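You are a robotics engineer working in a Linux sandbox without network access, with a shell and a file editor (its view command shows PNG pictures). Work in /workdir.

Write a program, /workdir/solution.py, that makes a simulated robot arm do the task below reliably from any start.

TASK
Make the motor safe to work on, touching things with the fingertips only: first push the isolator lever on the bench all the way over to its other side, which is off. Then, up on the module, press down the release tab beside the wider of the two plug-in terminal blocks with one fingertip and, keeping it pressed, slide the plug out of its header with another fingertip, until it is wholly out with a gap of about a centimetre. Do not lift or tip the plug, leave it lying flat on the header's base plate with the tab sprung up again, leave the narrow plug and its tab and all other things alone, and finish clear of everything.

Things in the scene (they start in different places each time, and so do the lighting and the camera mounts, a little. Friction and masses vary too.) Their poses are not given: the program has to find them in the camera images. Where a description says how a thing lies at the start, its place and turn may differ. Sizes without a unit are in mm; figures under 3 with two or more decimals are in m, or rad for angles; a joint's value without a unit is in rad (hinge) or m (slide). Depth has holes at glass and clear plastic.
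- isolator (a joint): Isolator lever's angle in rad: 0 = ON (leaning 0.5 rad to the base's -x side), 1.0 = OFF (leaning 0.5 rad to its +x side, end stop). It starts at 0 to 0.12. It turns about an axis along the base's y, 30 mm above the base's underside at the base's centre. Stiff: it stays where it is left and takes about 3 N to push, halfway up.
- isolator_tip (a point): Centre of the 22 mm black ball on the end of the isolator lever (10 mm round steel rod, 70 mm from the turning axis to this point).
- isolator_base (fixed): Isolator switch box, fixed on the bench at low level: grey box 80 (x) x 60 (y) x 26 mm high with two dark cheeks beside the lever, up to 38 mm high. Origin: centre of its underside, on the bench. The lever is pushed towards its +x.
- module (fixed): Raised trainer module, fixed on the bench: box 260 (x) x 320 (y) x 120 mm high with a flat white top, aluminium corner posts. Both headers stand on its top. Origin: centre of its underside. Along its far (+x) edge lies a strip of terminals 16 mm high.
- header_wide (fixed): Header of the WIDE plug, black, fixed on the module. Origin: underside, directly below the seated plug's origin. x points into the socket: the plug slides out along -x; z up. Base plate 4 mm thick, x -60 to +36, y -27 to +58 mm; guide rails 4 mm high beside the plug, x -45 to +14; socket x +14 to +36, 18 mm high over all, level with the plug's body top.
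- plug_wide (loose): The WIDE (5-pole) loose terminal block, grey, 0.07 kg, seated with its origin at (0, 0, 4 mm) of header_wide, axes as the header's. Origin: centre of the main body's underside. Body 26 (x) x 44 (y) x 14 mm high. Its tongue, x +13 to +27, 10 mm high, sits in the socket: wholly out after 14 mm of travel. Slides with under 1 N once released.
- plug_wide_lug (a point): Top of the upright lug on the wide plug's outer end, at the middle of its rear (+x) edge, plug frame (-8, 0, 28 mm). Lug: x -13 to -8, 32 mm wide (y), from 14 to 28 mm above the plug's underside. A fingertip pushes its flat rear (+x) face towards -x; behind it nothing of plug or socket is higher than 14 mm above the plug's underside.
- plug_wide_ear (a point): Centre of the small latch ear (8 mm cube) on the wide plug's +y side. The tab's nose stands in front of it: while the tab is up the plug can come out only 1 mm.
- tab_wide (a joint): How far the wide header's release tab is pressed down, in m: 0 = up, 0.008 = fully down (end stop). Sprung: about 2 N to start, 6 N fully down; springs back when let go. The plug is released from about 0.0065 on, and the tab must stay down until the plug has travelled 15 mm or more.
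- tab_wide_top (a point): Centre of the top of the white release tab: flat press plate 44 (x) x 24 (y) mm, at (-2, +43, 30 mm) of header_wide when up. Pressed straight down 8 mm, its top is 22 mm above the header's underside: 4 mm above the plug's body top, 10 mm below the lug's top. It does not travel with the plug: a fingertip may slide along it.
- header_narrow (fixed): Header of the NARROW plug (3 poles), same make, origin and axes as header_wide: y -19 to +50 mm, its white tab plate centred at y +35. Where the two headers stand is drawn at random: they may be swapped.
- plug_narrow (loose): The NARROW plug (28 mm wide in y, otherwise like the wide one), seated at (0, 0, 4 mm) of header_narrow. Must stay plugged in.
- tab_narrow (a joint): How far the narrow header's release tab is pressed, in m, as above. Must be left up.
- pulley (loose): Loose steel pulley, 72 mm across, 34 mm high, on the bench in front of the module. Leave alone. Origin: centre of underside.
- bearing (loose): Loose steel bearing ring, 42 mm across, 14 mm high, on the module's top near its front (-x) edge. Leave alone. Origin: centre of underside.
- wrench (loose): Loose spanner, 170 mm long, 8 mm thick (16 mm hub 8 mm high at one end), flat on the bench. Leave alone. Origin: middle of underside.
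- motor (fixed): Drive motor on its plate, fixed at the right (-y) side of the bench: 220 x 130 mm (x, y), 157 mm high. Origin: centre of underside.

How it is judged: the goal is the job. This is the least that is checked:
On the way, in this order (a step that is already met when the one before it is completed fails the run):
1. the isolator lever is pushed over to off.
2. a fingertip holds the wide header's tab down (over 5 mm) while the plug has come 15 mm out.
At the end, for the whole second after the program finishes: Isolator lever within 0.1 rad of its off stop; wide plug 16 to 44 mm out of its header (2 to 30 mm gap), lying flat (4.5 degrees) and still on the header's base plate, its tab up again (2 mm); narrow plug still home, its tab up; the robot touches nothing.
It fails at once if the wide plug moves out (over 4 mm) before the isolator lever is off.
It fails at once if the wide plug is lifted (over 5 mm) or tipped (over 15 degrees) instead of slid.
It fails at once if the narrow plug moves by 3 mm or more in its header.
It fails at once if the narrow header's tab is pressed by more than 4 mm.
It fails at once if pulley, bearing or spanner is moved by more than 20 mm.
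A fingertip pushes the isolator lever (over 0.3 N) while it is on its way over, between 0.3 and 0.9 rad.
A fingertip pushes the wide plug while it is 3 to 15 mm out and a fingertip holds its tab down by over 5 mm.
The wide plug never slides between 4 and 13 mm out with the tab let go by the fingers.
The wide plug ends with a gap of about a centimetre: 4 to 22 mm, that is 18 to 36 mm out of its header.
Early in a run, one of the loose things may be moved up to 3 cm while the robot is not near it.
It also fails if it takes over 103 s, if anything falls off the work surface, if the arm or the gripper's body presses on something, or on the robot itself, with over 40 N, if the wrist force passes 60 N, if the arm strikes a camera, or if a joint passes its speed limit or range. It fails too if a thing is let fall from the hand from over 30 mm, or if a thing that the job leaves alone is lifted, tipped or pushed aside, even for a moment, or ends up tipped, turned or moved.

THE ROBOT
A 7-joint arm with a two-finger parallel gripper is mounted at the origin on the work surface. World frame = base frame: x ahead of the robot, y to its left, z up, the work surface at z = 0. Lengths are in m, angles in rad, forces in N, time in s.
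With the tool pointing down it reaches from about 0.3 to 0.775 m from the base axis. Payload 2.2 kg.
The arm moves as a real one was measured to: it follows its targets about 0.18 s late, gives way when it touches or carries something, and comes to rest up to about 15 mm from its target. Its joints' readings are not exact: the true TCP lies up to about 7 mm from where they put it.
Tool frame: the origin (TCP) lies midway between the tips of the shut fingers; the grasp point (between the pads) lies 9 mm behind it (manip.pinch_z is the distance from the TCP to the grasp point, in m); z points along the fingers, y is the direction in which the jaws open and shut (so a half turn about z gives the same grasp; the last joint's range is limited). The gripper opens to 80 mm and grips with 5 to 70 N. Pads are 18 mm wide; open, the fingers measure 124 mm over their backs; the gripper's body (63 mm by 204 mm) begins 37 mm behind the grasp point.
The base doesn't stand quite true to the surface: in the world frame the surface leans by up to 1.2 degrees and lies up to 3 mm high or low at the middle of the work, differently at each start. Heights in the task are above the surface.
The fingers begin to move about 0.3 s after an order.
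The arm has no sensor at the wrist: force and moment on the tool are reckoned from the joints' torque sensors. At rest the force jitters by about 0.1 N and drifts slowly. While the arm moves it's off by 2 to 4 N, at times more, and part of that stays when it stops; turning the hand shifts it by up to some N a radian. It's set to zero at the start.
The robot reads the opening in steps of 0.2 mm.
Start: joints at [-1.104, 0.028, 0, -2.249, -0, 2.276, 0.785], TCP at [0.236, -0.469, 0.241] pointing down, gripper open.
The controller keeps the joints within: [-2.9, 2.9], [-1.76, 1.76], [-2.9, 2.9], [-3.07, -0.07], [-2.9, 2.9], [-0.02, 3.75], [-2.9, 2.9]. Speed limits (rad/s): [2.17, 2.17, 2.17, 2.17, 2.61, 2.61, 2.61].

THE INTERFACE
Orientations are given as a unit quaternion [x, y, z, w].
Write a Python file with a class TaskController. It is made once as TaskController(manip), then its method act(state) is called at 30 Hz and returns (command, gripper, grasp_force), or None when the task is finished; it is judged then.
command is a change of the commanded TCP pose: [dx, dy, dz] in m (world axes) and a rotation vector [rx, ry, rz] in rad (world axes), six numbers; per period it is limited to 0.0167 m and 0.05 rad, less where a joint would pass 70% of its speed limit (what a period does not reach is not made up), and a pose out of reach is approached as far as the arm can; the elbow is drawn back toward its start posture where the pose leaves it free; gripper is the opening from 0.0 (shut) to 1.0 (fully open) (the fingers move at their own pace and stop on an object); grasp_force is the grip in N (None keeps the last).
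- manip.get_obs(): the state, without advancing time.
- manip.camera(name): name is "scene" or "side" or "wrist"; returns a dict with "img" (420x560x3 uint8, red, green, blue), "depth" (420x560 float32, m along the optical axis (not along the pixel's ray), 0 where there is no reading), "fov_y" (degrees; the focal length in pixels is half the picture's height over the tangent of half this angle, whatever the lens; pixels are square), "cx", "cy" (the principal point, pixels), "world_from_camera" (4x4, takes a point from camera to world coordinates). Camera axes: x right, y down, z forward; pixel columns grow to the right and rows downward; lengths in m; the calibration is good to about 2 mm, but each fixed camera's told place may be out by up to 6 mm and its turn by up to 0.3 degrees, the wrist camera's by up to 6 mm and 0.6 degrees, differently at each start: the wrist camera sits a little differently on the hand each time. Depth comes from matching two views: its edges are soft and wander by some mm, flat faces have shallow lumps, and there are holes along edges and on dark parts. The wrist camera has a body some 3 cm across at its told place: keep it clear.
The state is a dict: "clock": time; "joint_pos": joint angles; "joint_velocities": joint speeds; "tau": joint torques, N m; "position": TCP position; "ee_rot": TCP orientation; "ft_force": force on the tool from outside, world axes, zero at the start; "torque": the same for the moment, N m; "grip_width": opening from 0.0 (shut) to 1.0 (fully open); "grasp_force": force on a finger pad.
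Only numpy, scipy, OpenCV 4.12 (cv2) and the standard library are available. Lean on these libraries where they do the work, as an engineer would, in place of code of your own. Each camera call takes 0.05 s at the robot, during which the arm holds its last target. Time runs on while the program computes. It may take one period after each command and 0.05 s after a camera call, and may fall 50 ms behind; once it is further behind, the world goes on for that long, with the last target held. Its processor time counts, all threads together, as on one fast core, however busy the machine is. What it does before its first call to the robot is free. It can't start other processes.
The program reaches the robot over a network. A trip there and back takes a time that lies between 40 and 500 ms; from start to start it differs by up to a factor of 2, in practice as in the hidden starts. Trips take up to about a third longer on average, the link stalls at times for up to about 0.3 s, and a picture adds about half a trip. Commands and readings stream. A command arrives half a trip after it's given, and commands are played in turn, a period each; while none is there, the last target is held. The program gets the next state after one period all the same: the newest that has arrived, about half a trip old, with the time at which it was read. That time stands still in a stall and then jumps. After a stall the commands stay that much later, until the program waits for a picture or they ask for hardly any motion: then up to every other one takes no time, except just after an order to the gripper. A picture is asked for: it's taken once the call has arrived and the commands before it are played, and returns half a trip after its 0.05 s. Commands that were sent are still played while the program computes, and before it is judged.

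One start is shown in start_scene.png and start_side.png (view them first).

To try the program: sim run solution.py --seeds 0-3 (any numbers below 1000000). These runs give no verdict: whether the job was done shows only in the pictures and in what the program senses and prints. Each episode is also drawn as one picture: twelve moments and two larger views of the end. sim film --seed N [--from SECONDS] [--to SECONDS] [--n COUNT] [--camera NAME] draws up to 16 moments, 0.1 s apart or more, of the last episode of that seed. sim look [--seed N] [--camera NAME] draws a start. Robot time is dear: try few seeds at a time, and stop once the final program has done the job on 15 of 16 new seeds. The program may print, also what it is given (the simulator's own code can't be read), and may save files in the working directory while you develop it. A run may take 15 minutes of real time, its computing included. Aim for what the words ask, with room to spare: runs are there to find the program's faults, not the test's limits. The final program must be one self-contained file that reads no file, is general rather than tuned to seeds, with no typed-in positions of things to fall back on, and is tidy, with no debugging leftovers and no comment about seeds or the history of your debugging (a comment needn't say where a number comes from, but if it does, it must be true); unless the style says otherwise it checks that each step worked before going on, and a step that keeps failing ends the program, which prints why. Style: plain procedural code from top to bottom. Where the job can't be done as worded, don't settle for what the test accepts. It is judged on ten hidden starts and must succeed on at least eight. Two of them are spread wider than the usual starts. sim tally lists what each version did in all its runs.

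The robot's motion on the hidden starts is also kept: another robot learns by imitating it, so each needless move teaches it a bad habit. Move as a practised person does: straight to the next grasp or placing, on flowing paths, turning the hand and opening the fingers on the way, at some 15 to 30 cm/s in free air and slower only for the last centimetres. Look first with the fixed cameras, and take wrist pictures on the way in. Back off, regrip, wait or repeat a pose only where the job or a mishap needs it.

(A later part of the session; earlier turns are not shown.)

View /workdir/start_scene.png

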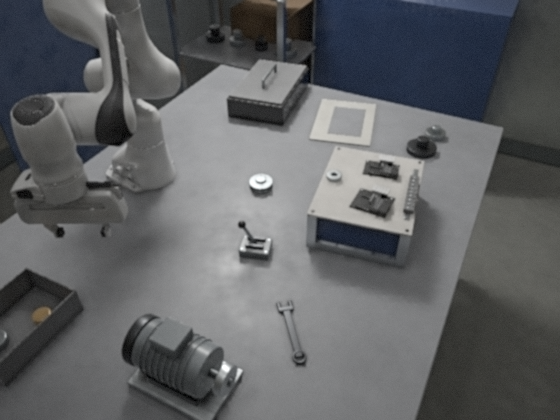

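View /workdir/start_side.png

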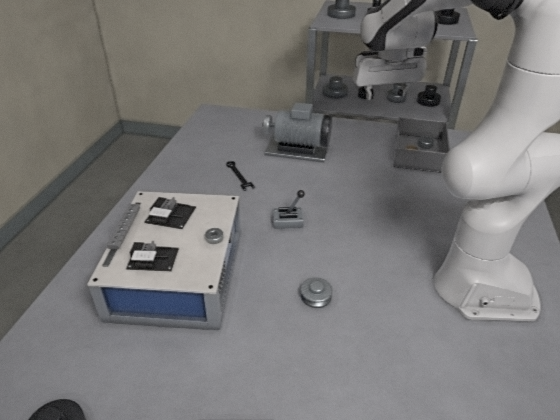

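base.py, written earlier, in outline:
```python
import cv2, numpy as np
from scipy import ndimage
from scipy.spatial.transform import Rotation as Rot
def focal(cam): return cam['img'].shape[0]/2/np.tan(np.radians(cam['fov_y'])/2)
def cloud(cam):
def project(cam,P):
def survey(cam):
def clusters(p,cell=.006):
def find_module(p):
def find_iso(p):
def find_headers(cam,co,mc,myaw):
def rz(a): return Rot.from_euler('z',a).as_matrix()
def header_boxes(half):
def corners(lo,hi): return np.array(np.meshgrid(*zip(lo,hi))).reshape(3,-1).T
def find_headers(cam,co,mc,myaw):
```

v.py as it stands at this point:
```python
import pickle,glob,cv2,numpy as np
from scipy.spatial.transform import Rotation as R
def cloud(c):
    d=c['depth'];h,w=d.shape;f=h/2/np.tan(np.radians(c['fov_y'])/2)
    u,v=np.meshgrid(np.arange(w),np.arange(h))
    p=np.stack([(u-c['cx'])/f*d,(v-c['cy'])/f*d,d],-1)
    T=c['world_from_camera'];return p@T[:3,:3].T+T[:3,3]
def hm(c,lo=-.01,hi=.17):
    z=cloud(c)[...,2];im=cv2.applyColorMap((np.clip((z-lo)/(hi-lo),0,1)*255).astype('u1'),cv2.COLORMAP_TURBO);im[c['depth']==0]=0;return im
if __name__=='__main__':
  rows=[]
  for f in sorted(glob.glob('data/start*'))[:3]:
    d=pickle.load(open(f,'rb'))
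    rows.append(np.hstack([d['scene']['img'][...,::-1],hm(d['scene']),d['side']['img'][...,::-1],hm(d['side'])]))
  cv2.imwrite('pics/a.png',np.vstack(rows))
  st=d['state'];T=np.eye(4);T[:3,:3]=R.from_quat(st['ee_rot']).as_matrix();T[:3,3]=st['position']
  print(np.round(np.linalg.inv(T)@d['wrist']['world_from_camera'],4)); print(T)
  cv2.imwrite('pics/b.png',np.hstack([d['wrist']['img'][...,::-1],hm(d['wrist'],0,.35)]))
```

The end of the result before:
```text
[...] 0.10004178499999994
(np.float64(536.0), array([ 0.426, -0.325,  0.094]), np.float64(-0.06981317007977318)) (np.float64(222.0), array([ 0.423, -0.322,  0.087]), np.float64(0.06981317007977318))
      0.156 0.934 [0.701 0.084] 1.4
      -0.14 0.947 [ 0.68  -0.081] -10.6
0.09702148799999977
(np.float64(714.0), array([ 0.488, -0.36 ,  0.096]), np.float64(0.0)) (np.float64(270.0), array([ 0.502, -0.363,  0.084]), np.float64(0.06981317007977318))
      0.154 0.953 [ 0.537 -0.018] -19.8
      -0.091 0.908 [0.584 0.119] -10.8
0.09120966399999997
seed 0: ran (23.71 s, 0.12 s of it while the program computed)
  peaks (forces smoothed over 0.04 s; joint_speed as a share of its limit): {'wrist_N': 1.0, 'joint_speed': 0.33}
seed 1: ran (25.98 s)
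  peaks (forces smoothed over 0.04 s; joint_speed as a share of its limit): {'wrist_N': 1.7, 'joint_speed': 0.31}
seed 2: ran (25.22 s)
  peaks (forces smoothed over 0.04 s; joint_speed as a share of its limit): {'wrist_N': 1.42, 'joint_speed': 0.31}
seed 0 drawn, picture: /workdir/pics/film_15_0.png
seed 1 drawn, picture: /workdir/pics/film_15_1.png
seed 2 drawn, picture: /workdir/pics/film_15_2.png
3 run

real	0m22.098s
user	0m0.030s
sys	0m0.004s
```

```bash
cd /workdir; cat > t2.py <<'E'
from base import *
from v import hm
import glob,pickle;np.set_printoptions(precision=1,suppress=True,linewidth=200)
rows=[]
for f in sorted(glob.glob('data/probe*')):
    D=pickle.load(open(f,'rb'));print(f)
    w=[x[0] for x in D['w']]
    rows.append(np.hstack([w[i]['img'][...,::-1] for i in(0,1,3,4)]))
    rows.append(np.hstack([hm(w[i],*r) for i,r in((0,(0,.12)),(1,(0,.12)),(3,(.11,.17)),(4,(.11,.17)))]))
    if len(rows)>4:continue
    for i,(p,q,st) in enumerate(D['log']):
        if i%6==0:print(i,round(st['clock'],2),p*1e3,(st['position']-p)*1e3,np.degrees((Rot.from_quat(st['ee_rot'])*Rot.from_quat(q).inv()).as_rotvec()),st['ft_force'],round(st['grip_width'],2))
cv2.imwrite('pics/a.png',np.vstack(rows[:4]))
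E
python3 t2.py
```

View /workdir/pics/a.png

```text
data/probe_3536165108.pkl
0 1.67 [ 236.4 -469.1  242.1] [-0. -0. -0.] [ 0.  0. -0.] [ 0.2 -0.4 -0. ] 1.0
6 1.88 [ 237.9 -466.1  241.4] [-1.4 -3.   0.7] [-0.  -0.  -0.8] [ 0.2 -0.4 -0. ] 1.0
12 2.07 [ 244.4 -452.5  238.4] [ -7.9 -16.6   3.7] [-0.  -0.  -4.2] [ 0.3 -0.4 -0.2] 1.0
18 2.25 [ 257.4 -425.1  232.3] [-21.  -44.1   9.8] [ -0.   -0.  -11.1] [ 0.2 -0.3 -0.2] 1.0
24 2.47 [ 276.5 -385.   223.3] [-36.7 -82.1  18.4] [  0.   -0.  -20.7] [-1.2 -0.  -0.5] 0.87
30 2.67 [ 299.6 -336.6  212.5] [ -48.1 -115.8   23. ] [  0.6   0.5 -29.1] [-2.2  0.7 -0.5] 0.61
36 2.88 [ 323.7 -286.1  201.3] [ -54.5 -137.2   26. ] [  0.8   0.9 -34.3] [-2.   0.2 -1.1] 0.36
42 3.07 [ 345.8 -239.8  190.9] [ -55.5 -143.5   27.8] [  0.6   1.2 -36.1] [-2.7 -1.2 -0.7] 0.14
48 3.27 [ 363.  -203.6  182.9] [ -48.1 -128.3   24.9] [  0.1   1.5 -32.5] [-6.9  0.   0.8] 0.12
54 3.48 [ 373.9 -180.8  177.8] [-35.4 -99.   18.8] [ -0.3   1.6 -25.6] [-7.8 -1.5 -0.4] 0.12
60 3.67 [ 378.4 -171.4  175.7] [-20.1 -62.4  11. ] [ -0.4   1.5 -16.9] [-9.6 -0.7 -0.5] 0.12
66 3.87 [ 378.9 -170.2  175.4] [ -7.1 -30.7   4.7] [-0.5  1.4 -9. ] [-10.1  -2.6  -1.6] 0.12
72 4.08 [ 378.9 -170.2  175.4] [  1.  -10.    1.6] [-0.6  1.2 -3.6] [-9.8 -2.9 -1. ] 0.12
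78 4.28 [ 378.9 -170.2  175.4] [ 4.  -2.3  0.8] [-0.6  1.1 -1.6] [-8.3 -4.2 -1.3] 0.12
84 4.46 [ 378.9 -170.2  175.4] [ 4.4 -1.2  0.7] [-0.6  1.1 -1.2] [-10.   -4.9  -2.9] 0.12
90 4.67 [ 378.9 -170.2  175.4] [ 4.3 -1.7  0.9] [-0.5  1.  -1.2] [-10.7  -4.6  -2.2] 0.12
96 4.88 [ 378.9 -170.2  175.4] [ 4.3 -1.5  1. ] [-0.4  1.  -1.2] [-10.6  -4.9  -2.3] 0.12
102 5.08 [ 378.9 -170.2  175.4] [ 4.4 -1.3  1. ] [-0.3  0.9 -1.2] [-10.6  -5.   -2.2] 0.12
108 5.87 [ 378.9 -170.2  175. ] [ 4.5 -0.7  1.5] [-0.1  0.8 -1.2] [-10.5  -5.   -1.8] 0.12
114 6.08 [ 378.9 -170.2  168.1] [ 4.5 -0.7  8.5] [-0.1  0.8 -1.2] [-10.5  -5.1  -2. ] 0.12
120 6.28 [ 378.9 -170.2  152.9] [ 4.5 -0.7 23.6] [-0.1  0.8 -1.2] [-10.4  -5.1  -2.1] 0.12
126 6.47 [ 378.9 -170.2  137.8] [ 4.2 -0.5 38.2] [-0.1  0.7 -1.2] [-10.4  -4.6  -1. ] 0.12
132 6.67 [ 378.9 -170.2  130.8] [ 3.   0.2 40.3] [-0.1  0.4 -1.2] [-9.7 -2.3  0.2] 0.12
138 6.88 [ 378.9 -170.2  130.4] [ 2.2  1.2 24.9] [ 0.1  0.2 -1.2] [-8.7 -2.3  0.1] 0.12
144 7.07 [ 378.9 -170.2  130.4] [ 2.2  1.5 10.6] [ 0.3  0.3 -1.2] [-10.8  -3.3  -1. ] 0.12
150 7.28 [ 378.9 -170.2  130.4] [2.2 1.5 2.7] [ 0.5  0.4 -1.2] [-7.9 -2.8 -1.5] 0.12
156 7.46 [ 378.9 -170.2  130.4] [2.3 1.5 2.3] [ 0.5  0.3 -1.2] [-8.3 -4.5 -1.5] 0.12
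162 7.66 [ 378.9 -170.2  130.4] [2.4 1.6 2.3] [ 0.5  0.3 -1.2] [-7.6 -3.8 -1.5] 0.12
168 7.88 [ 378.9 -170.2  130.4] [2.4 1.6 2.3] [ 0.5  0.3 -1.2] [-7.5 -3.8 -1.4] 0.12
174 8.08 [ 378.9 -170.2  130.4] [2.4 1.6 2.4] [ 0.5  0.3 -1.2] [-7.3 -3.6 -1.5] 0.12
180 8.88 [ 378.9 -170.2  134.2] [ 2.4  1.6 -1.4] [ 0.5  0.3 -1.1] [-7.6 -3.7 -1.3] 0.12
186 9.06 [ 378.9 -170.2  157.9] [  2.4   1.6 -25.1] [ 0.5  0.3 -1.1] [-7.7 -3.7 -1.3] 0.12
192 9.28 [ 378.9 -170.2  195.9] [  2.4   1.6 -63.1] [ 0.5  0.3 -1.1] [-7.7 -3.7 -0.9] 0.12
198 9.45 [ 378.9 -170.2  226.3] [  2.9   1.4 -92.2] [ 0.4  0.2 -1.1] [-9.5 -4.2 -2.2] 0.12
204 9.68 [ 378.9 -170.2  235.4] [  3.4   0.7 -79.3] [ 0.2  0.2 -1.1] [-10.1  -5.9  -1.5] 0.12
210 9.88 [ 378.9 -170.2  235.4] [  4.8  -0.4 -39.1] [-0.1  0.1 -1.1] [-10.7  -5.3  -0.7] 0.12
216 10.07 [ 378.9 -170.2  235.4] [  3.7   0.  -10.5] [-0.3 -0.2 -1.1] [-8.9 -2.4 -1.1] 0.12
222 10.28 [ 378.9 -170.2  235.4] [ 2.2  0.7 -2.9] [-0.4 -0.3 -1.1] [-8.4 -5.2 -1.9] 0.12
228 10.48 [ 378.9 -170.2  235.4] [ 2.   0.8 -3. ] [-0.3 -0.3 -1.1] [-8.7 -4.4 -1.6] 0.12
234 10.68 [ 378.9 -170.2  235.4] [ 2.   0.8 -3. ] [-0.3 -0.3 -1.1] [-8.5 -4.6 -1.2] 0.12
240 10.88 [ 378.9 -170.2  235.4] [ 2.   0.9 -3. ] [-0.2 -0.3 -1.1] [-9.  -4.3 -0.7] 0.12
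246 11.68 [ 378.9 -170.2  235.4] [ 2.1  1.1 -3. ] [-0.2 -0.3 -1.1] [-9.6 -4.5 -1.7] 0.12
252 11.86 [ 381.1 -166.9  235.2] [-0.1 -2.2 -2.8] [-0.2 -0.3 -0.9] [-9.3 -4.3 -1.6] 0.12
258 12.07 [ 390.8 -152.   234.4] [ -9.8 -17.1  -2. ] [-0.2 -0.3 -0.1] [-9.2 -4.5 -1.8] 0.12
264 12.28 [ 410.5 -121.9  232.8] [-29.2 -46.7  -0.4] [-0.2 -0.3  1.6] [-10.9  -3.5  -1.5] 0.12
270 12.47 [439.1 -77.9 230.4] [-55.9 -86.1   2. ] [-0.2 -0.3  4.5] [-9.5 -4.6 -1.2] 0.28
276 12.68 [473.7 -24.8 227.5] [ -81.8 -121.3    5.8] [-0.5 -0.3  6.9] [-10.6  -4.8  -1.2] 0.42
282 12.88 [509.9  30.7 224.5] [ -99.6 -144.8    9.8] [-1.1 -0.3  8.7] [-10.7  -6.1  -0.9] 0.42
288 13.07 [543.   81.4 221.7] [-104.6 -149.7   11.8] [-1.3 -0.3  9.3] [-9.  -2.9  0.2] 0.42
294 13.26 [568.9 121.2 219.6] [-101.5 -142.5   12.1] [-0.9 -0.5  8.9] [-10.6  -5.3  -1.9] 0.42
300 13.48 [585.2 146.2 218.2] [ -78.6 -104.5   10.8] [ 0.1 -1.2  6.8] [-10.   -2.7  -0.8] 0.42
306 13.68 [592.  156.5 217.7] [-55.5 -67.8   8.1] [ 0.4 -1.1  4.9] [-9.3 -2.9 -0.7] 0.42
312 13.88 [592.8 157.8 217.6] [-30.8 -30.    4.5] [ 0.7 -0.8  2.8] [-8.8  0.4 -0.1] 0.42
318 14.08 [592.8 157.8 217.6] [-15.1  -7.3   1.7] [ 1.  -0.5  1.4] [-9.  -1.9 -0.2] 0.42
324 14.25 [592.8 157.8 217.6] [-8.1 -0.4  0.3] [ 1.  -0.3  0.8] [-9.  -1.5 -0.1] 0.42
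330 14.47 [592.8 157.8 217.6] [-4.8 -0.5  0.1] [ 0.7 -0.3  0.6] [-8.7 -3.4 -0.7] 0.42
336 14.67 [592.8 157.8 217.6] [-4.1 -1.3  0.2] [ 0.5 -0.3  0.6] [-8.9 -2.7 -1.4] 0.42
342 14.87 [592.8 157.8 217.6] [-3.8 -1.5  0. ] [ 0.2 -0.4  0.6] [-9.  -2.8 -1.4] 0.42
348 15.08 [592.8 157.8 217.6] [-3.5 -1.9 -0.2] [-0.  -0.4  0.6] [-9.3 -2.6 -0.9] 0.42
354 15.88 [592.8 157.8 217.2] [-2.8 -3.  -0.3] [-0.6 -0.6  0.6] [-8.5 -2.5 -1.4] 0.42
360 16.07 [592.8 157.8 211.1] [-2.8 -3.   5.9] [-0.7 -0.6  0.6] [-8.5 -2.1 -1.4] 0.42
366 16.28 [592.8 157.8 197.6] [-2.8 -3.2 19.3] [-0.7 -0.6  0.6] [-9.  -1.8 -1.3] 0.42
372 16.47 [592.8 157.8 184.1] [-2.8 -3.5 32.4] [-0.8 -0.6  0.6] [-8.5 -2.1 -0.9] 0.42
378 16.68 [592.8 157.8 177.9] [-3.8 -3.7 32.1] [-1.  -0.1  0.6] [-9.4 -1.8 -0.9] 0.42
384 16.88 [592.8 157.8 177.6] [-3.2 -3.4 21.3] [-1.   0.3  0.6] [-6.9 -3.5  1.1] 0.42
390 17.06 [592.8 157.8 177.6] [-1.8 -3.  10.2] [-1.   0.3  0.6] [-7.7 -0.7  0.6] 0.42
396 17.28 [592.8 157.8 177.6] [-1.  -2.8  1.8] [-1.   0.4  0.5] [-8.1 -2.8 -1.4] 0.42
402 17.48 [592.8 157.8 177.6] [-0.9 -2.6  1.3] [-1.   0.4  0.4] [-8.9 -4.3 -1.3] 0.42
408 17.66 [592.8 157.8 177.6] [-0.9 -2.4  1.2] [-1.   0.4  0.3] [-9.6 -4.7 -2.7] 0.42
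414 17.88 [592.8 157.8 177.6] [-0.9 -2.4  1.1] [-1.   0.4  0.2] [-9.8 -3.5 -2.7] 0.42
420 18.07 [592.8 157.8 177.6] [-0.9 -2.3  1.1] [-1.   0.4  0.1] [-8.9 -3.2 -1.7] 0.42
426 18.92 [592.5 157.8 177.6] [-0.6 -2.2  0.9] [-1.1  0.4 -0.1] [-8.7 -3.9 -1.7] 0.42
432 19.12 [590.3 158.  177.6] [ 1.6 -2.4  0.9] [-1.1  0.4 -0.1] [-8.3 -3.9 -1.6] 0.42
438 19.31 [585.5 158.5 177.6] [ 6.3 -2.9  0.9] [-1.1  0.4 -0.1] [-8.6 -3.9 -1.9] 0.42
444 19.5 [579.3 159.1 177.6] [12.5 -3.3  0.8] [-1.1  0.4 -0.1] [-8.3 -3.7 -1.9] 0.42
450 19.72 [573.2 159.6 177.6] [18.3 -2.8  0.8] [-1.   0.4 -0.1] [-7.9 -2.8 -0.2] 0.42
456 19.92 [568.9 160.1 177.6] [21.3 -1.6 -0.4] [-1.   0.5  0. ] [-7.3 -2.7  0.3] 0.42
462 20.09 [567.1 160.2 177.6] [19.8 -0.5 -3. ] [-1.   0.6  0.1] [-7.2  0.2 -0.2] 0.42
468 20.3 [566.9 160.2 177.6] [14.5  0.2 -3.5] [-1.   0.6  0.3] [-8.  -2.2 -0.8] 0.42
474 20.52 [566.9 160.2 177.6] [ 9.9  0.5 -2.7] [-1.   0.6  0.4] [-6.1 -2.7 -1.6] 0.42
480 20.71 [566.9 160.2 177.6] [ 7.9  0.3 -2.4] [-1.   0.6  0.4] [-5.8 -1.6 -2. ] 0.42
486 20.92 [566.9 160.2 177.6] [ 7.5  0.1 -2.5] [-1.   0.6  0.3] [-6.9 -1.7 -1.3] 0.42
492 21.1 [566.9 160.2 177.6] [ 7.5  0.  -2.6] [-1.   0.6  0.3] [-6.9 -1.6 -0.9] 0.42
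498 21.28 [566.9 160.2 177.6] [ 7.5  0.  -2.6] [-1.   0.5  0.3] [-6.9 -1.4 -0.6] 0.42
504 21.52 [566.9 160.2 177.6] [ 7.5  0.1 -2.7] [-1.   0.5  0.2] [-6.9 -1.2 -0.7] 0.42
data/probe_3537449593.pkl
0 2.01 [ 236.5 -469.1  242.1] [-0. -0.  0.] [-0. -0. -0.] [ 0.2 -0.4  0. ] 1.0
6 2.22 [ 239.  -467.5  241.4] [-2.6 -1.6  0.7] [-0.  -0.  -0.4] [ 0.2 -0.4  0.2] 1.0
12 2.42 [ 250.5 -460.3  238.3] [-14.1  -8.9   3.7] [-0.  -0.  -2.4] [ 0.1 -0.4  0.1] 1.0
18 2.62 [ 273.8 -445.6  232.1] [-37.3 -23.6   9.9] [-0.  -0.  -6.4] [ 0.2 -0.3  0.1] 1.0
24 2.79 [ 307.7 -424.1  223.1] [-70.8 -44.8  19. ] [ -0.   -0.  -12.1] [ 0.5 -0.5  0.6] 0.96
30 3.01 [ 348.7 -398.3  212.2] [-102.7  -65.9   29.9] [ -0.  -0. -18.] [-1.5 -2.  -0.6] 0.7
36 3.21 [ 391.5 -371.2  200.8] [-124.1  -79.6   38.6] [  0.2   0.1 -22.6] [-1.3 -1.8  0.2] 0.45
42 3.41 [ 430.7 -346.5  190.4] [-130.5  -83.    41.4] [  0.4   0.2 -24.4] [-1.1 -0.5  0.5] 0.21
48 3.59 [ 461.4 -327.1  182.2] [-124.9  -77.8   39.5] [  0.5   0.1 -23.8] [ 2.  -2.7  1.4] 0.12
54 3.81 [ 480.6 -315.   177.1] [-101.8  -56.    30.3] [  0.4   0.1 -19.3] [-1.5  0.3  0.8] 0.12
60 4.02 [ 488.6 -309.9  175. ] [-71.4 -31.8  21.1] [  0.3   0.1 -13.5] [-0.3 -2.  -1.7] 0.12
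66 4.2 [ 489.6 -309.3  174.7] [-43.1 -13.3  13.7] [ 0.2  0.2 -8.5] [-1.7  2.3  1.2] 0.12
72 4.38 [ 489.6 -309.3  174.7] [-22.   -0.7   7.4] [ 0.3  0.2 -4.8] [2.7 0.1 1.1] 0.12
78 4.62 [ 489.6 -309.3  174.7] [-7.4  6.8  2.9] [ 0.4  0.1 -2.4] [1.2 0.8 0.2] 0.12
84 4.8 [ 489.6 -309.3  174.7] [-4.2  7.6  2.1] [ 0.4  0.1 -1.8] [ 1.9  0.2 -0.4] 0.12
90 5.01 [ 489.6 -309.3  174.7] [-4.4  6.1  2.3] [ 0.2  0.1 -1.6] [ 1.7  1.  -0.5] 0.12
96 5.22 [ 489.6 -309.3  174.7] [-4.6  5.6  2.2] [ 0.1  0.2 -1.5] [1.  0.4 0.2] 0.12
102 5.42 [ 489.6 -309.3  174.7] [-4.7  5.4  2. ] [-0.1  0.3 -1.5] [0.2 1.2 1.1] 0.12
108 6.37 [ 489.6 -309.3  174.3] [-5.1  4.3  2.1] [-0.5  0.6 -1.2] [0.6 1.1 1.3] 0.12
114 6.58 [ 489.6 -309.3  167.4] [-5.1  4.3  9.1] [-0.5  0.6 -1.2] [0.2 1.1 1.3] 0.12
120 6.79 [ 489.6 -309.3  152.2] [-5.1  4.3 24.2] [-0.5  0.6 -1.2] [0.3 1.2 1.1] 0.12
126 6.99 [ 489.6 -309.3  137. ] [-5.2  4.1 39.3] [-0.5  0.7 -1.2] [0.1 1.3 1.6] 0.12
132 7.15 [ 489.6 -309.3  130.1] [-5.3  4.  44.2] [-0.5  0.7 -1.2] [0.1 1.7 1.8] 0.12
138 7.38 [ 489.6 -309.3  129.7] [-4.   3.6 31.3] [-0.4  0.7 -1.2] [1.1 2.  0. ] 0.12
144 7.59 [ 489.6 -309.3  129.7] [-3.1  3.2 14.9] [-0.3  0.8 -1.2] [1.1 0.5 1.2] 0.12
150 7.78 [ 489.6 -309.3  129.7] [-2.9  3.1  4. ] [-0.2  0.8 -1.2] [-0.7  1.6 -0.8] 0.12
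156 7.97 [ 489.6 -309.3  129.7] [-2.9  2.9  1.6] [-0.3  0.8 -1.1] [ 0.4 -0.1  0.2] 0.12
162 8.19 [ 489.6 -309.3  129.7] [-2.8  2.7  1.6] [-0.4  0.9 -1.1] [0.5 0.4 0.3] 0.12
168 8.34 [ 489.6 -309.3  129.7] [-2.9  2.6  1.5] [-0.4  0.9 -1.1] [0.1 0.4 0.1] 0.12
174 8.58 [ 489.6 -309.3  129.7] [-3.   2.4  1.5] [-0.5  0.9 -1. ] [ 0.5  0.1 -0.4] 0.12
180 9.56 [ 489.6 -309.3  133.4] [-3.1  2.3 -2.4] [-0.6  1.  -1. ] [ 0.6 -0.7 -0.1] 0.12
186 9.71 [ 489.6 -309.3  157.2] [ -3.1   2.3 -26.1] [-0.6  1.  -1. ] [ 0.7 -0.6  0.1] 0.12
192 9.93 [ 489.6 -309.3  195.2] [ -3.1   2.3 -64.1] [-0.6  1.  -1. ] [ 0.6 -0.5  0. ] 0.12
198 10.16 [ 489.6 -309.3  225.6] [ -3.1   2.3 -94.6] [-0.6  1.  -1. ] [ 0.7 -0.5 -0.2] 0.12
204 10.37 [ 489.6 -309.3  234.7] [ -0.6   0.7 -97.5] [-0.8  0.5 -1. ] [-0.3 -0.9 -2.5] 0.12
210 10.57 [ 489.6 -309.3  234.7] [  1.6  -1.5 -68.1] [-1.   0.4 -1. ] [ 0.2 -0.5 -2.5] 0.12
216 10.76 [ 489.6 -309.3  234.7] [  2.   -1.9 -28.5] [-1.3  0.3 -1.1] [ 0.1 -1.5 -0.6] 0.12
222 10.96 [ 489.6 -309.3  234.7] [ 0.6 -0.8 -3.4] [-1.4  0.2 -1.1] [ 1.8 -1.  -0.2] 0.12
228 11.17 [ 489.6 -309.3  234.7] [-0.2 -0.2 -0.8] [-1.4  0.2 -1.1] [ 1.1 -0.3 -0.5] 0.12
234 11.35 [ 489.6 -309.3  234.7] [-0.4 -0.3 -0.9] [-1.4  0.3 -1.1] [ 0.8 -0.7  0.3] 0.12
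240 11.54 [ 489.6 -309.3  234.7] [-0.5 -0.3 -0.9] [-1.4  0.3 -1.1] [ 0.5 -0.8  0.4] 0.12
246 12.56 [ 489.6 -309.3  234.7] [-0.5 -0.3 -0.9] [-1.4  0.3 -1.1] [ 1.  -0.9  0.3] 0.12
252 12.76 [ 491.3 -303.9  234.6] [-2.1 -5.6 -0.8] [-1.4  0.3 -1.1] [ 1.  -1.1  0.4] 0.12
258 12.99 [ 498.6 -279.7  234.1] [ -9.4 -29.8  -0.3] [-1.4  0.3 -1.2] [ 1.  -1.1  0.4] 0.12
264 13.13 [ 513.3 -231.   233. ] [-24.1 -78.5   0.8] [-1.4  0.3 -1.4] [ 0.9 -1.1  0.4] 0.12
270 13.35 [ 534.8 -159.8  231.4] [ -44.6 -148.     2.3] [-1.3  0.3 -1.6] [ 0.6 -1.6 -0.2] 0.13
276 13.56 [560.8 -73.9 229.6] [ -63.2 -221.2    4.1] [-1.1  0.2 -0.8] [-0.3 -0.2 -1.2] 0.37
282 13.76 [588.   15.9 227.6] [ -74.4 -276.5    3.8] [-0.7  0.3 -0.2] [ 1.5 -1.8 -1.6] 0.42
288 13.99 [612.9  98.  225.8] [ -74.8 -284.4    3.3] [-0.2  0.5  0.1] [-1.5 -1.4 -1.2] 0.42
294 14.18 [632.3 162.4 224.4] [ -73.3 -266.7    5. ] [0.3 0.4 0.2] [ 1.1 -1.2  0.2] 0.42
300 14.37 [644.6 202.8 223.6] [ -72.3 -220.2    7.1] [0.7 0.1 0.3] [ 0.6 -1.6  1. ] 0.42
306 14.59 [649.7 219.6 223.2] [ -55.5 -141.     8.4] [ 0.7 -0.7  0.7] [0.8 1.5 0.4] 0.42
312 14.79 [650.3 221.7 223.2] [-37.1 -75.1   6. ] [ 0.8 -0.6  0.9] [-0.9 -0.6 -1.1] 0.42
318 14.97 [650.3 221.7 223.2] [-23.2 -30.3   3.2] [ 1.  -0.3  0.9] [-0.7  1.8  0.4] 0.42
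324 15.18 [650.3 221.7 223.2] [-13.   -4.9   0.8] [ 1.1 -0.1  0.8] [-1.5 -0.4  0.5] 0.42
330 15.37 [650.3 221.7 223.2] [-7.3 -0.1 -0.2] [ 0.8 -0.1  0.7] [ 1.2  1.7 -0.3] 0.42
336 15.57 [650.3 221.7 223.2] [-4.6 -2.1  0.1] [ 0.4 -0.2  0.6] [-1.4  2.2  1.7] 0.42
342 15.78 [650.3 221.7 223.2] [-3.8 -2.8  0.3] [ 0.  -0.4  0.5] [-1.1  1.7  0.4] 0.42
348 15.95 [650.3 221.7 223.2] [-3.5 -3.1  0. ] [-0.3 -0.5  0.6] [-1.5  2.7  1. ] 0.42
354 16.99 [650.3 221.7 222.8] [-2.9 -3.3 -0.3] [-0.8 -0.6  0. ] [-0.   0.7  0.1] 0.42
360 17.14 [650.3 221.7 216.6] [-2.8 -3.3  5.9] [-0.8 -0.6  0. ] [-0.2  0.8 -0.2] 0.42
366 17.39 [650.3 221.7 203.2] [-2.8 -3.4 19.4] [-0.8 -0.6  0. ] [-0.2  0.8 -0.4] 0.42
372 17.57 [650.3 221.7 189.7] [-2.8 -3.4 32.8] [-0.8 -0.6 -0. ] [-0.2  0.8 -0.5] 0.42
378 17.77 [650.3 221.7 183.5] [-3.1 -3.5 37.5] [-0.8 -0.4 -0.2] [-0.6  1.2  0.5] 0.42
384 18.0 [650.3 221.7 183.2] [-3.8 -3.5 26.6] [-1.   0.2 -0.2] [1.3 1.  0.2] 0.42
390 18.19 [650.3 221.7 183.2] [-2.4 -2.9 12.9] [-1.1  0.3 -0.3] [0.7 2.3 2.6] 0.42
396 18.38 [650.3 221.7 183.2] [-1.4 -2.5  3.3] [-1.1  0.3 -0.4] [-0.   2.2  1.3] 0.42
402 18.58 [650.3 221.7 183.2] [-1.2 -2.3  1.4] [-1.1  0.3 -0.5] [-1.   1.8  0.4] 0.42
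408 18.77 [650.3 221.7 183.2] [-1.1 -2.2  1.3] [-1.1  0.3 -0.6] [-0.5  1.5  0.2] 0.42
414 18.97 [650.3 221.7 183.2] [-1.1 -2.1  1.2] [-1.1  0.3 -0.7] [-0.5  2.2  0.5] 0.42
420 19.17 [650.3 221.7 183.2] [-1.1 -2.1  1.1] [-1.1  0.3 -0.8] [-0.9  2.3  0.1] 0.42
426 20.24 [650.  221.7 183.2] [-0.9 -2.   0.8] [-1.1  0.3 -1. ] [-0.5  2.1 -1. ] 0.42
432 20.46 [647.9 222.4 183.2] [ 1.2 -2.7  0.8] [-1.1  0.3 -1. ] [-0.5  2.  -1. ] 0.42
438 20.66 [643.3 223.9 183.2] [ 5.8 -4.2  0.8] [-1.1  0.3 -1. ] [-0.3  2.  -1.1] 0.42
444 20.88 [637.4 225.8 183.2] [11.7 -5.9  0.8] [-1.1  0.3 -1.1] [-0.4  1.6 -1.2] 0.42
450 21.06 [631.5 227.6 183.2] [17.2 -6.7  0.8] [-1.1  0.3 -1. ] [ 0.2  3.3 -1.6] 0.42
456 21.26 [627.4 228.9 183.2] [20.7 -5.7  0.8] [-1.1  0.3 -0.9] [-0.4  1.4 -0.6] 0.42
462 21.48 [625.6 229.5 183.2] [20.  -3.2 -1.5] [-1.   0.3 -0.7] [1.  0.2 0.7] 0.42
468 21.66 [625.5 229.5 183.2] [16.  -0.9 -3. ] [-1.   0.4 -0.4] [ 1.4 -0.2  0.8] 0.42
474 21.88 [625.5 229.5 183.2] [10.9  0.8 -2.4] [-1.   0.4 -0.2] [ 1.3 -1.6 -0.9] 0.42
480 22.07 [625.5 229.5 183.2] [ 8.   1.2 -1.9] [-1.   0.3 -0.1] [ 2.5 -1.9 -1.5] 0.42
486 22.27 [625.5 229.5 183.2] [ 7.   0.9 -1.9] [-1.   0.3 -0.1] [2.  0.4 0.1] 0.42
492 22.46 [625.5 229.5 183.2] [ 6.9  0.6 -2.1] [-1.   0.3 -0.2] [ 1.5 -0.7 -0.2] 0.42
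498 22.67 [625.5 229.5 183.2] [ 6.9  0.6 -2.1] [-1.   0.3 -0.2] [ 1.3 -0.9 -0.7] 0.42
504 22.86 [625.5 229.5 183.2] [ 6.9  0.7 -2.1] [-1.   0.3 -0.2] [ 1.3 -0.8 -0.4] 0.42
data/probe_3537644175.pkl
```

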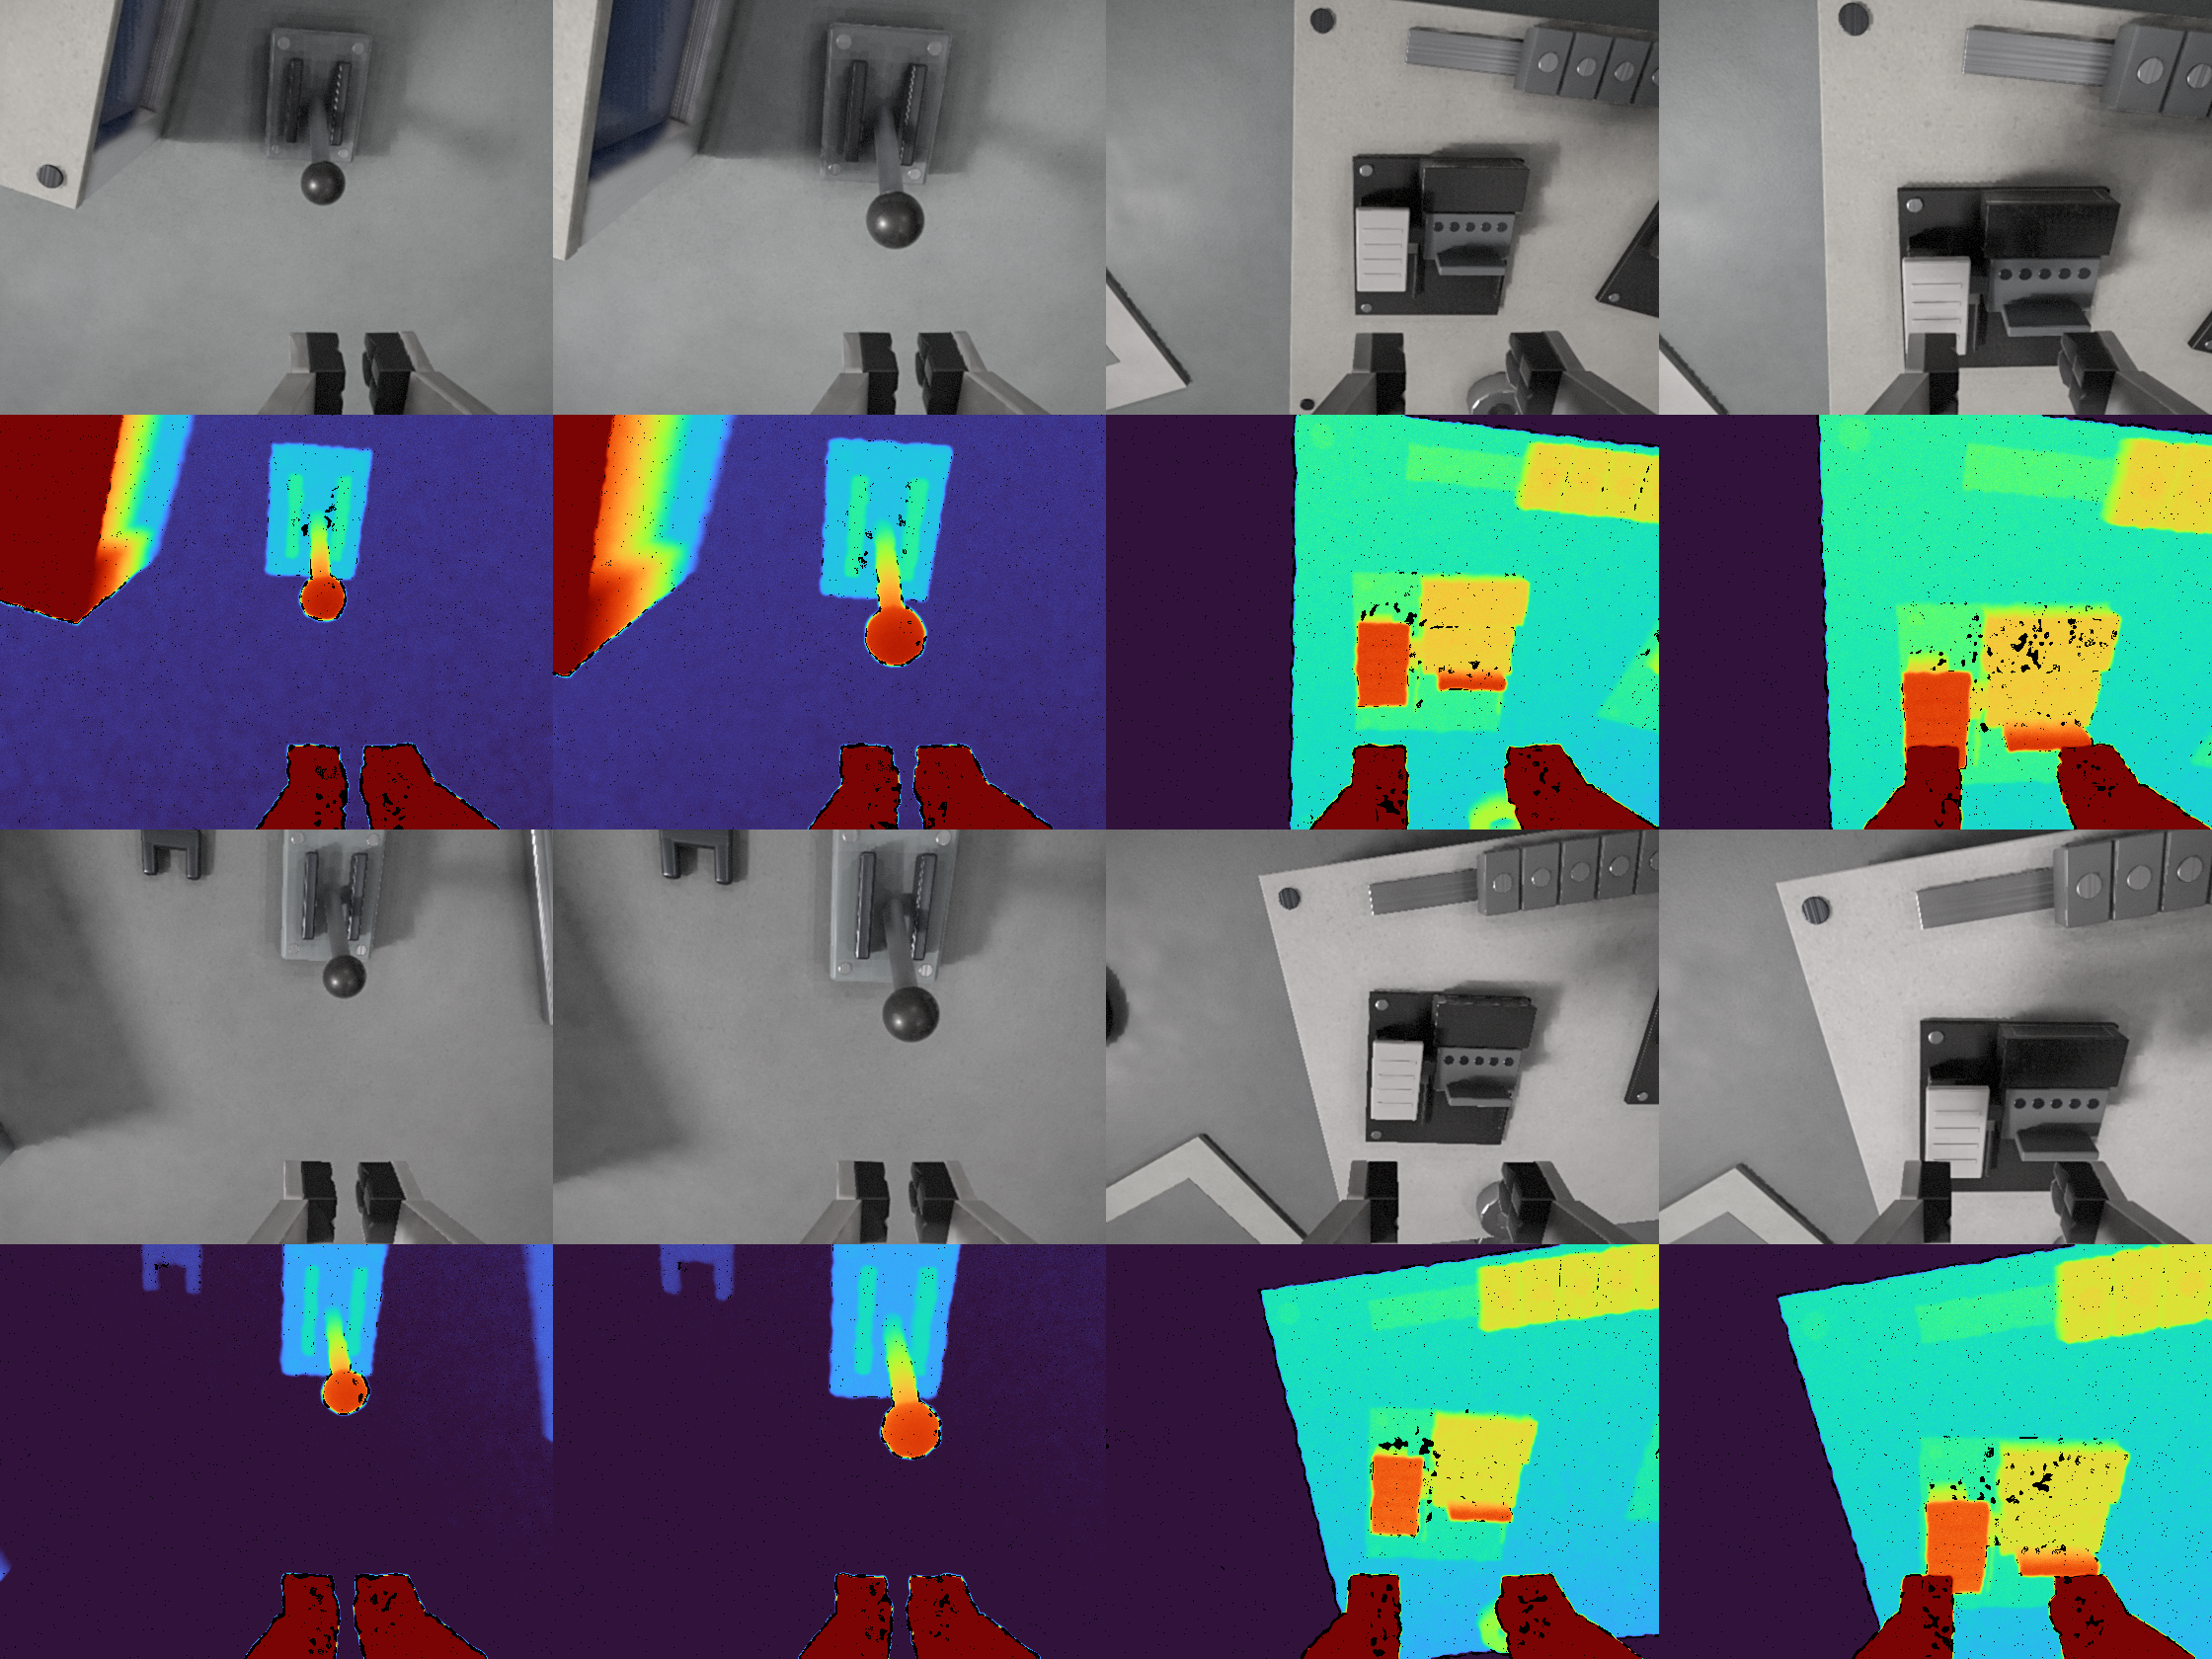

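```bash
cd /workdir; cat > t3.py <<'E'
from base import *
import glob,pickle;np.set_printoptions(precision=1,suppress=True,linewidth=200)
ims=[]
for f in sorted(glob.glob('data/start*')):
    d=pickle.load(open(f,'rb'));st=d['state'];c=d['wrist']
    R=Rot.from_quat(st['ee_rot']).as_matrix()
    p=(cloud(c)[c['depth']>0]-st['position'])@R*1e3
    print((c['world_from_camera'][:3,3]-st['position'])@R*1e3,c['fov_y'],end=' ')
    p=p[(p[:,2]<25)]
    im=np.zeros((400,1100,3),'u1')
    def pl(a,b,ox,col):
        u=(a*6+ox).astype(int);v=(b*6+300).astype(int);k=(u>=0)&(u<1100)&(v>=0)&(v<400);im[v[k],u[k]]=col
    for x in(-40,40):cv2.line(im,(400+6*x,0),(400+6*x,400),(0,90,0))
    for x in(-9,9):cv2.line(im,(950+6*x,0),(950+6*x,400),(0,90,0))
    cv2.line(im,(0,300),(1100,300),(0,90,0))
    for s,col in((1,(255,200,0)),(-1,(0,200,255))):
        q=p[p[:,1]*s>0];pl(q[:,1],q[:,2],400,col);pl(q[:,0],q[:,2],950,col)
        z=np.percentile(q[:,2],99.);t=q[(q[:,2]>z-10)&(q[:,2]<z-2)];x=np.median(t[:,0]);t=t[t[:,0]>x-2]
        print(np.array([x,*np.percentile(t[:,1],[2,98]),z]),end=' ')
    print();ims.append(im)
cv2.imwrite('pics/a.png',np.vstack([np.hstack(ims[i:i+2]) for i in(0,2,4)]))
cv2.imwrite('pics/b.png',cv2.resize(c['img'][300:,100:,::-1],None,fx=4,fy=4,interpolation=cv2.INTER_CUBIC))
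E
python3 t3.py
```

View /workdir/pics/a.png

View /workdir/pics/b.png

```text
[ 84.5 -20.3 -92.5] 58.91206756416612 [-4.7 43.2 64.5  7.4] [ -9.3 -56.4 -38.7   8.4] 
[ 84.5 -20.3 -92.5] 58.91206756416612 [-6.7 41.3 61.6  8. ] [ -5.7 -57.2 -39.9   8. ] 
[ 84.5 -20.3 -92.5] 58.91206756416612 [-7.7 38.5 62.  10.4] [ -6.3 -63.4 -45.2   9.2] 
[ 84.5 -20.3 -92.5] 58.91206756416612 [-0.2 40.5 62.4  5.1] [  0.3 -57.5 -39.9   4.9] 
[ 84.5 -20.3 -92.5] 58.91206756416612 [ 3.7 41.  63.5  8.5] [ 10.1 -53.1 -38.3   7.2] 
[ 84.5 -20.3 -92.5] 58.91206756416612 [-2.7 39.1 62.8  7.6] [  5.5 -57.8 -41.7   3.9] 
[ 84.5 -20.3 -92.5] 58.91206756416612 [-6.4 45.6 72.1  8.9] [-14.8 -62.7 -39.9   9.9] 
[ 84.5 -20.3 -92.5] 58.91206756416612 [-0.4 39.9 62.7 10.9] [  2.8 -55.9 -39.9  10.1] 
[ 84.5 -20.3 -92.5] 58.91206756416612 [-0.5 37.5 59.7  3.8] [ -4.3 -60.9 -42.4   6.4] 
[ 84.5 -20.3 -92.5] 58.91206756416612 [-6.4 46.  70.8 11.5] [  3.7 -54.1 -37.9   4.3] 
[ 84.5 -20.3 -92.5] 58.91206756416612 [-4.9 36.5 56.8 10.1] [ -2.  -61.1 -44.    8. ] 
[ 84.5 -20.3 -92.5] 58.91206756416612 [-11.5  44.5  70.1  12.8] [ -7.8 -55.9 -38.6   9. ]
```

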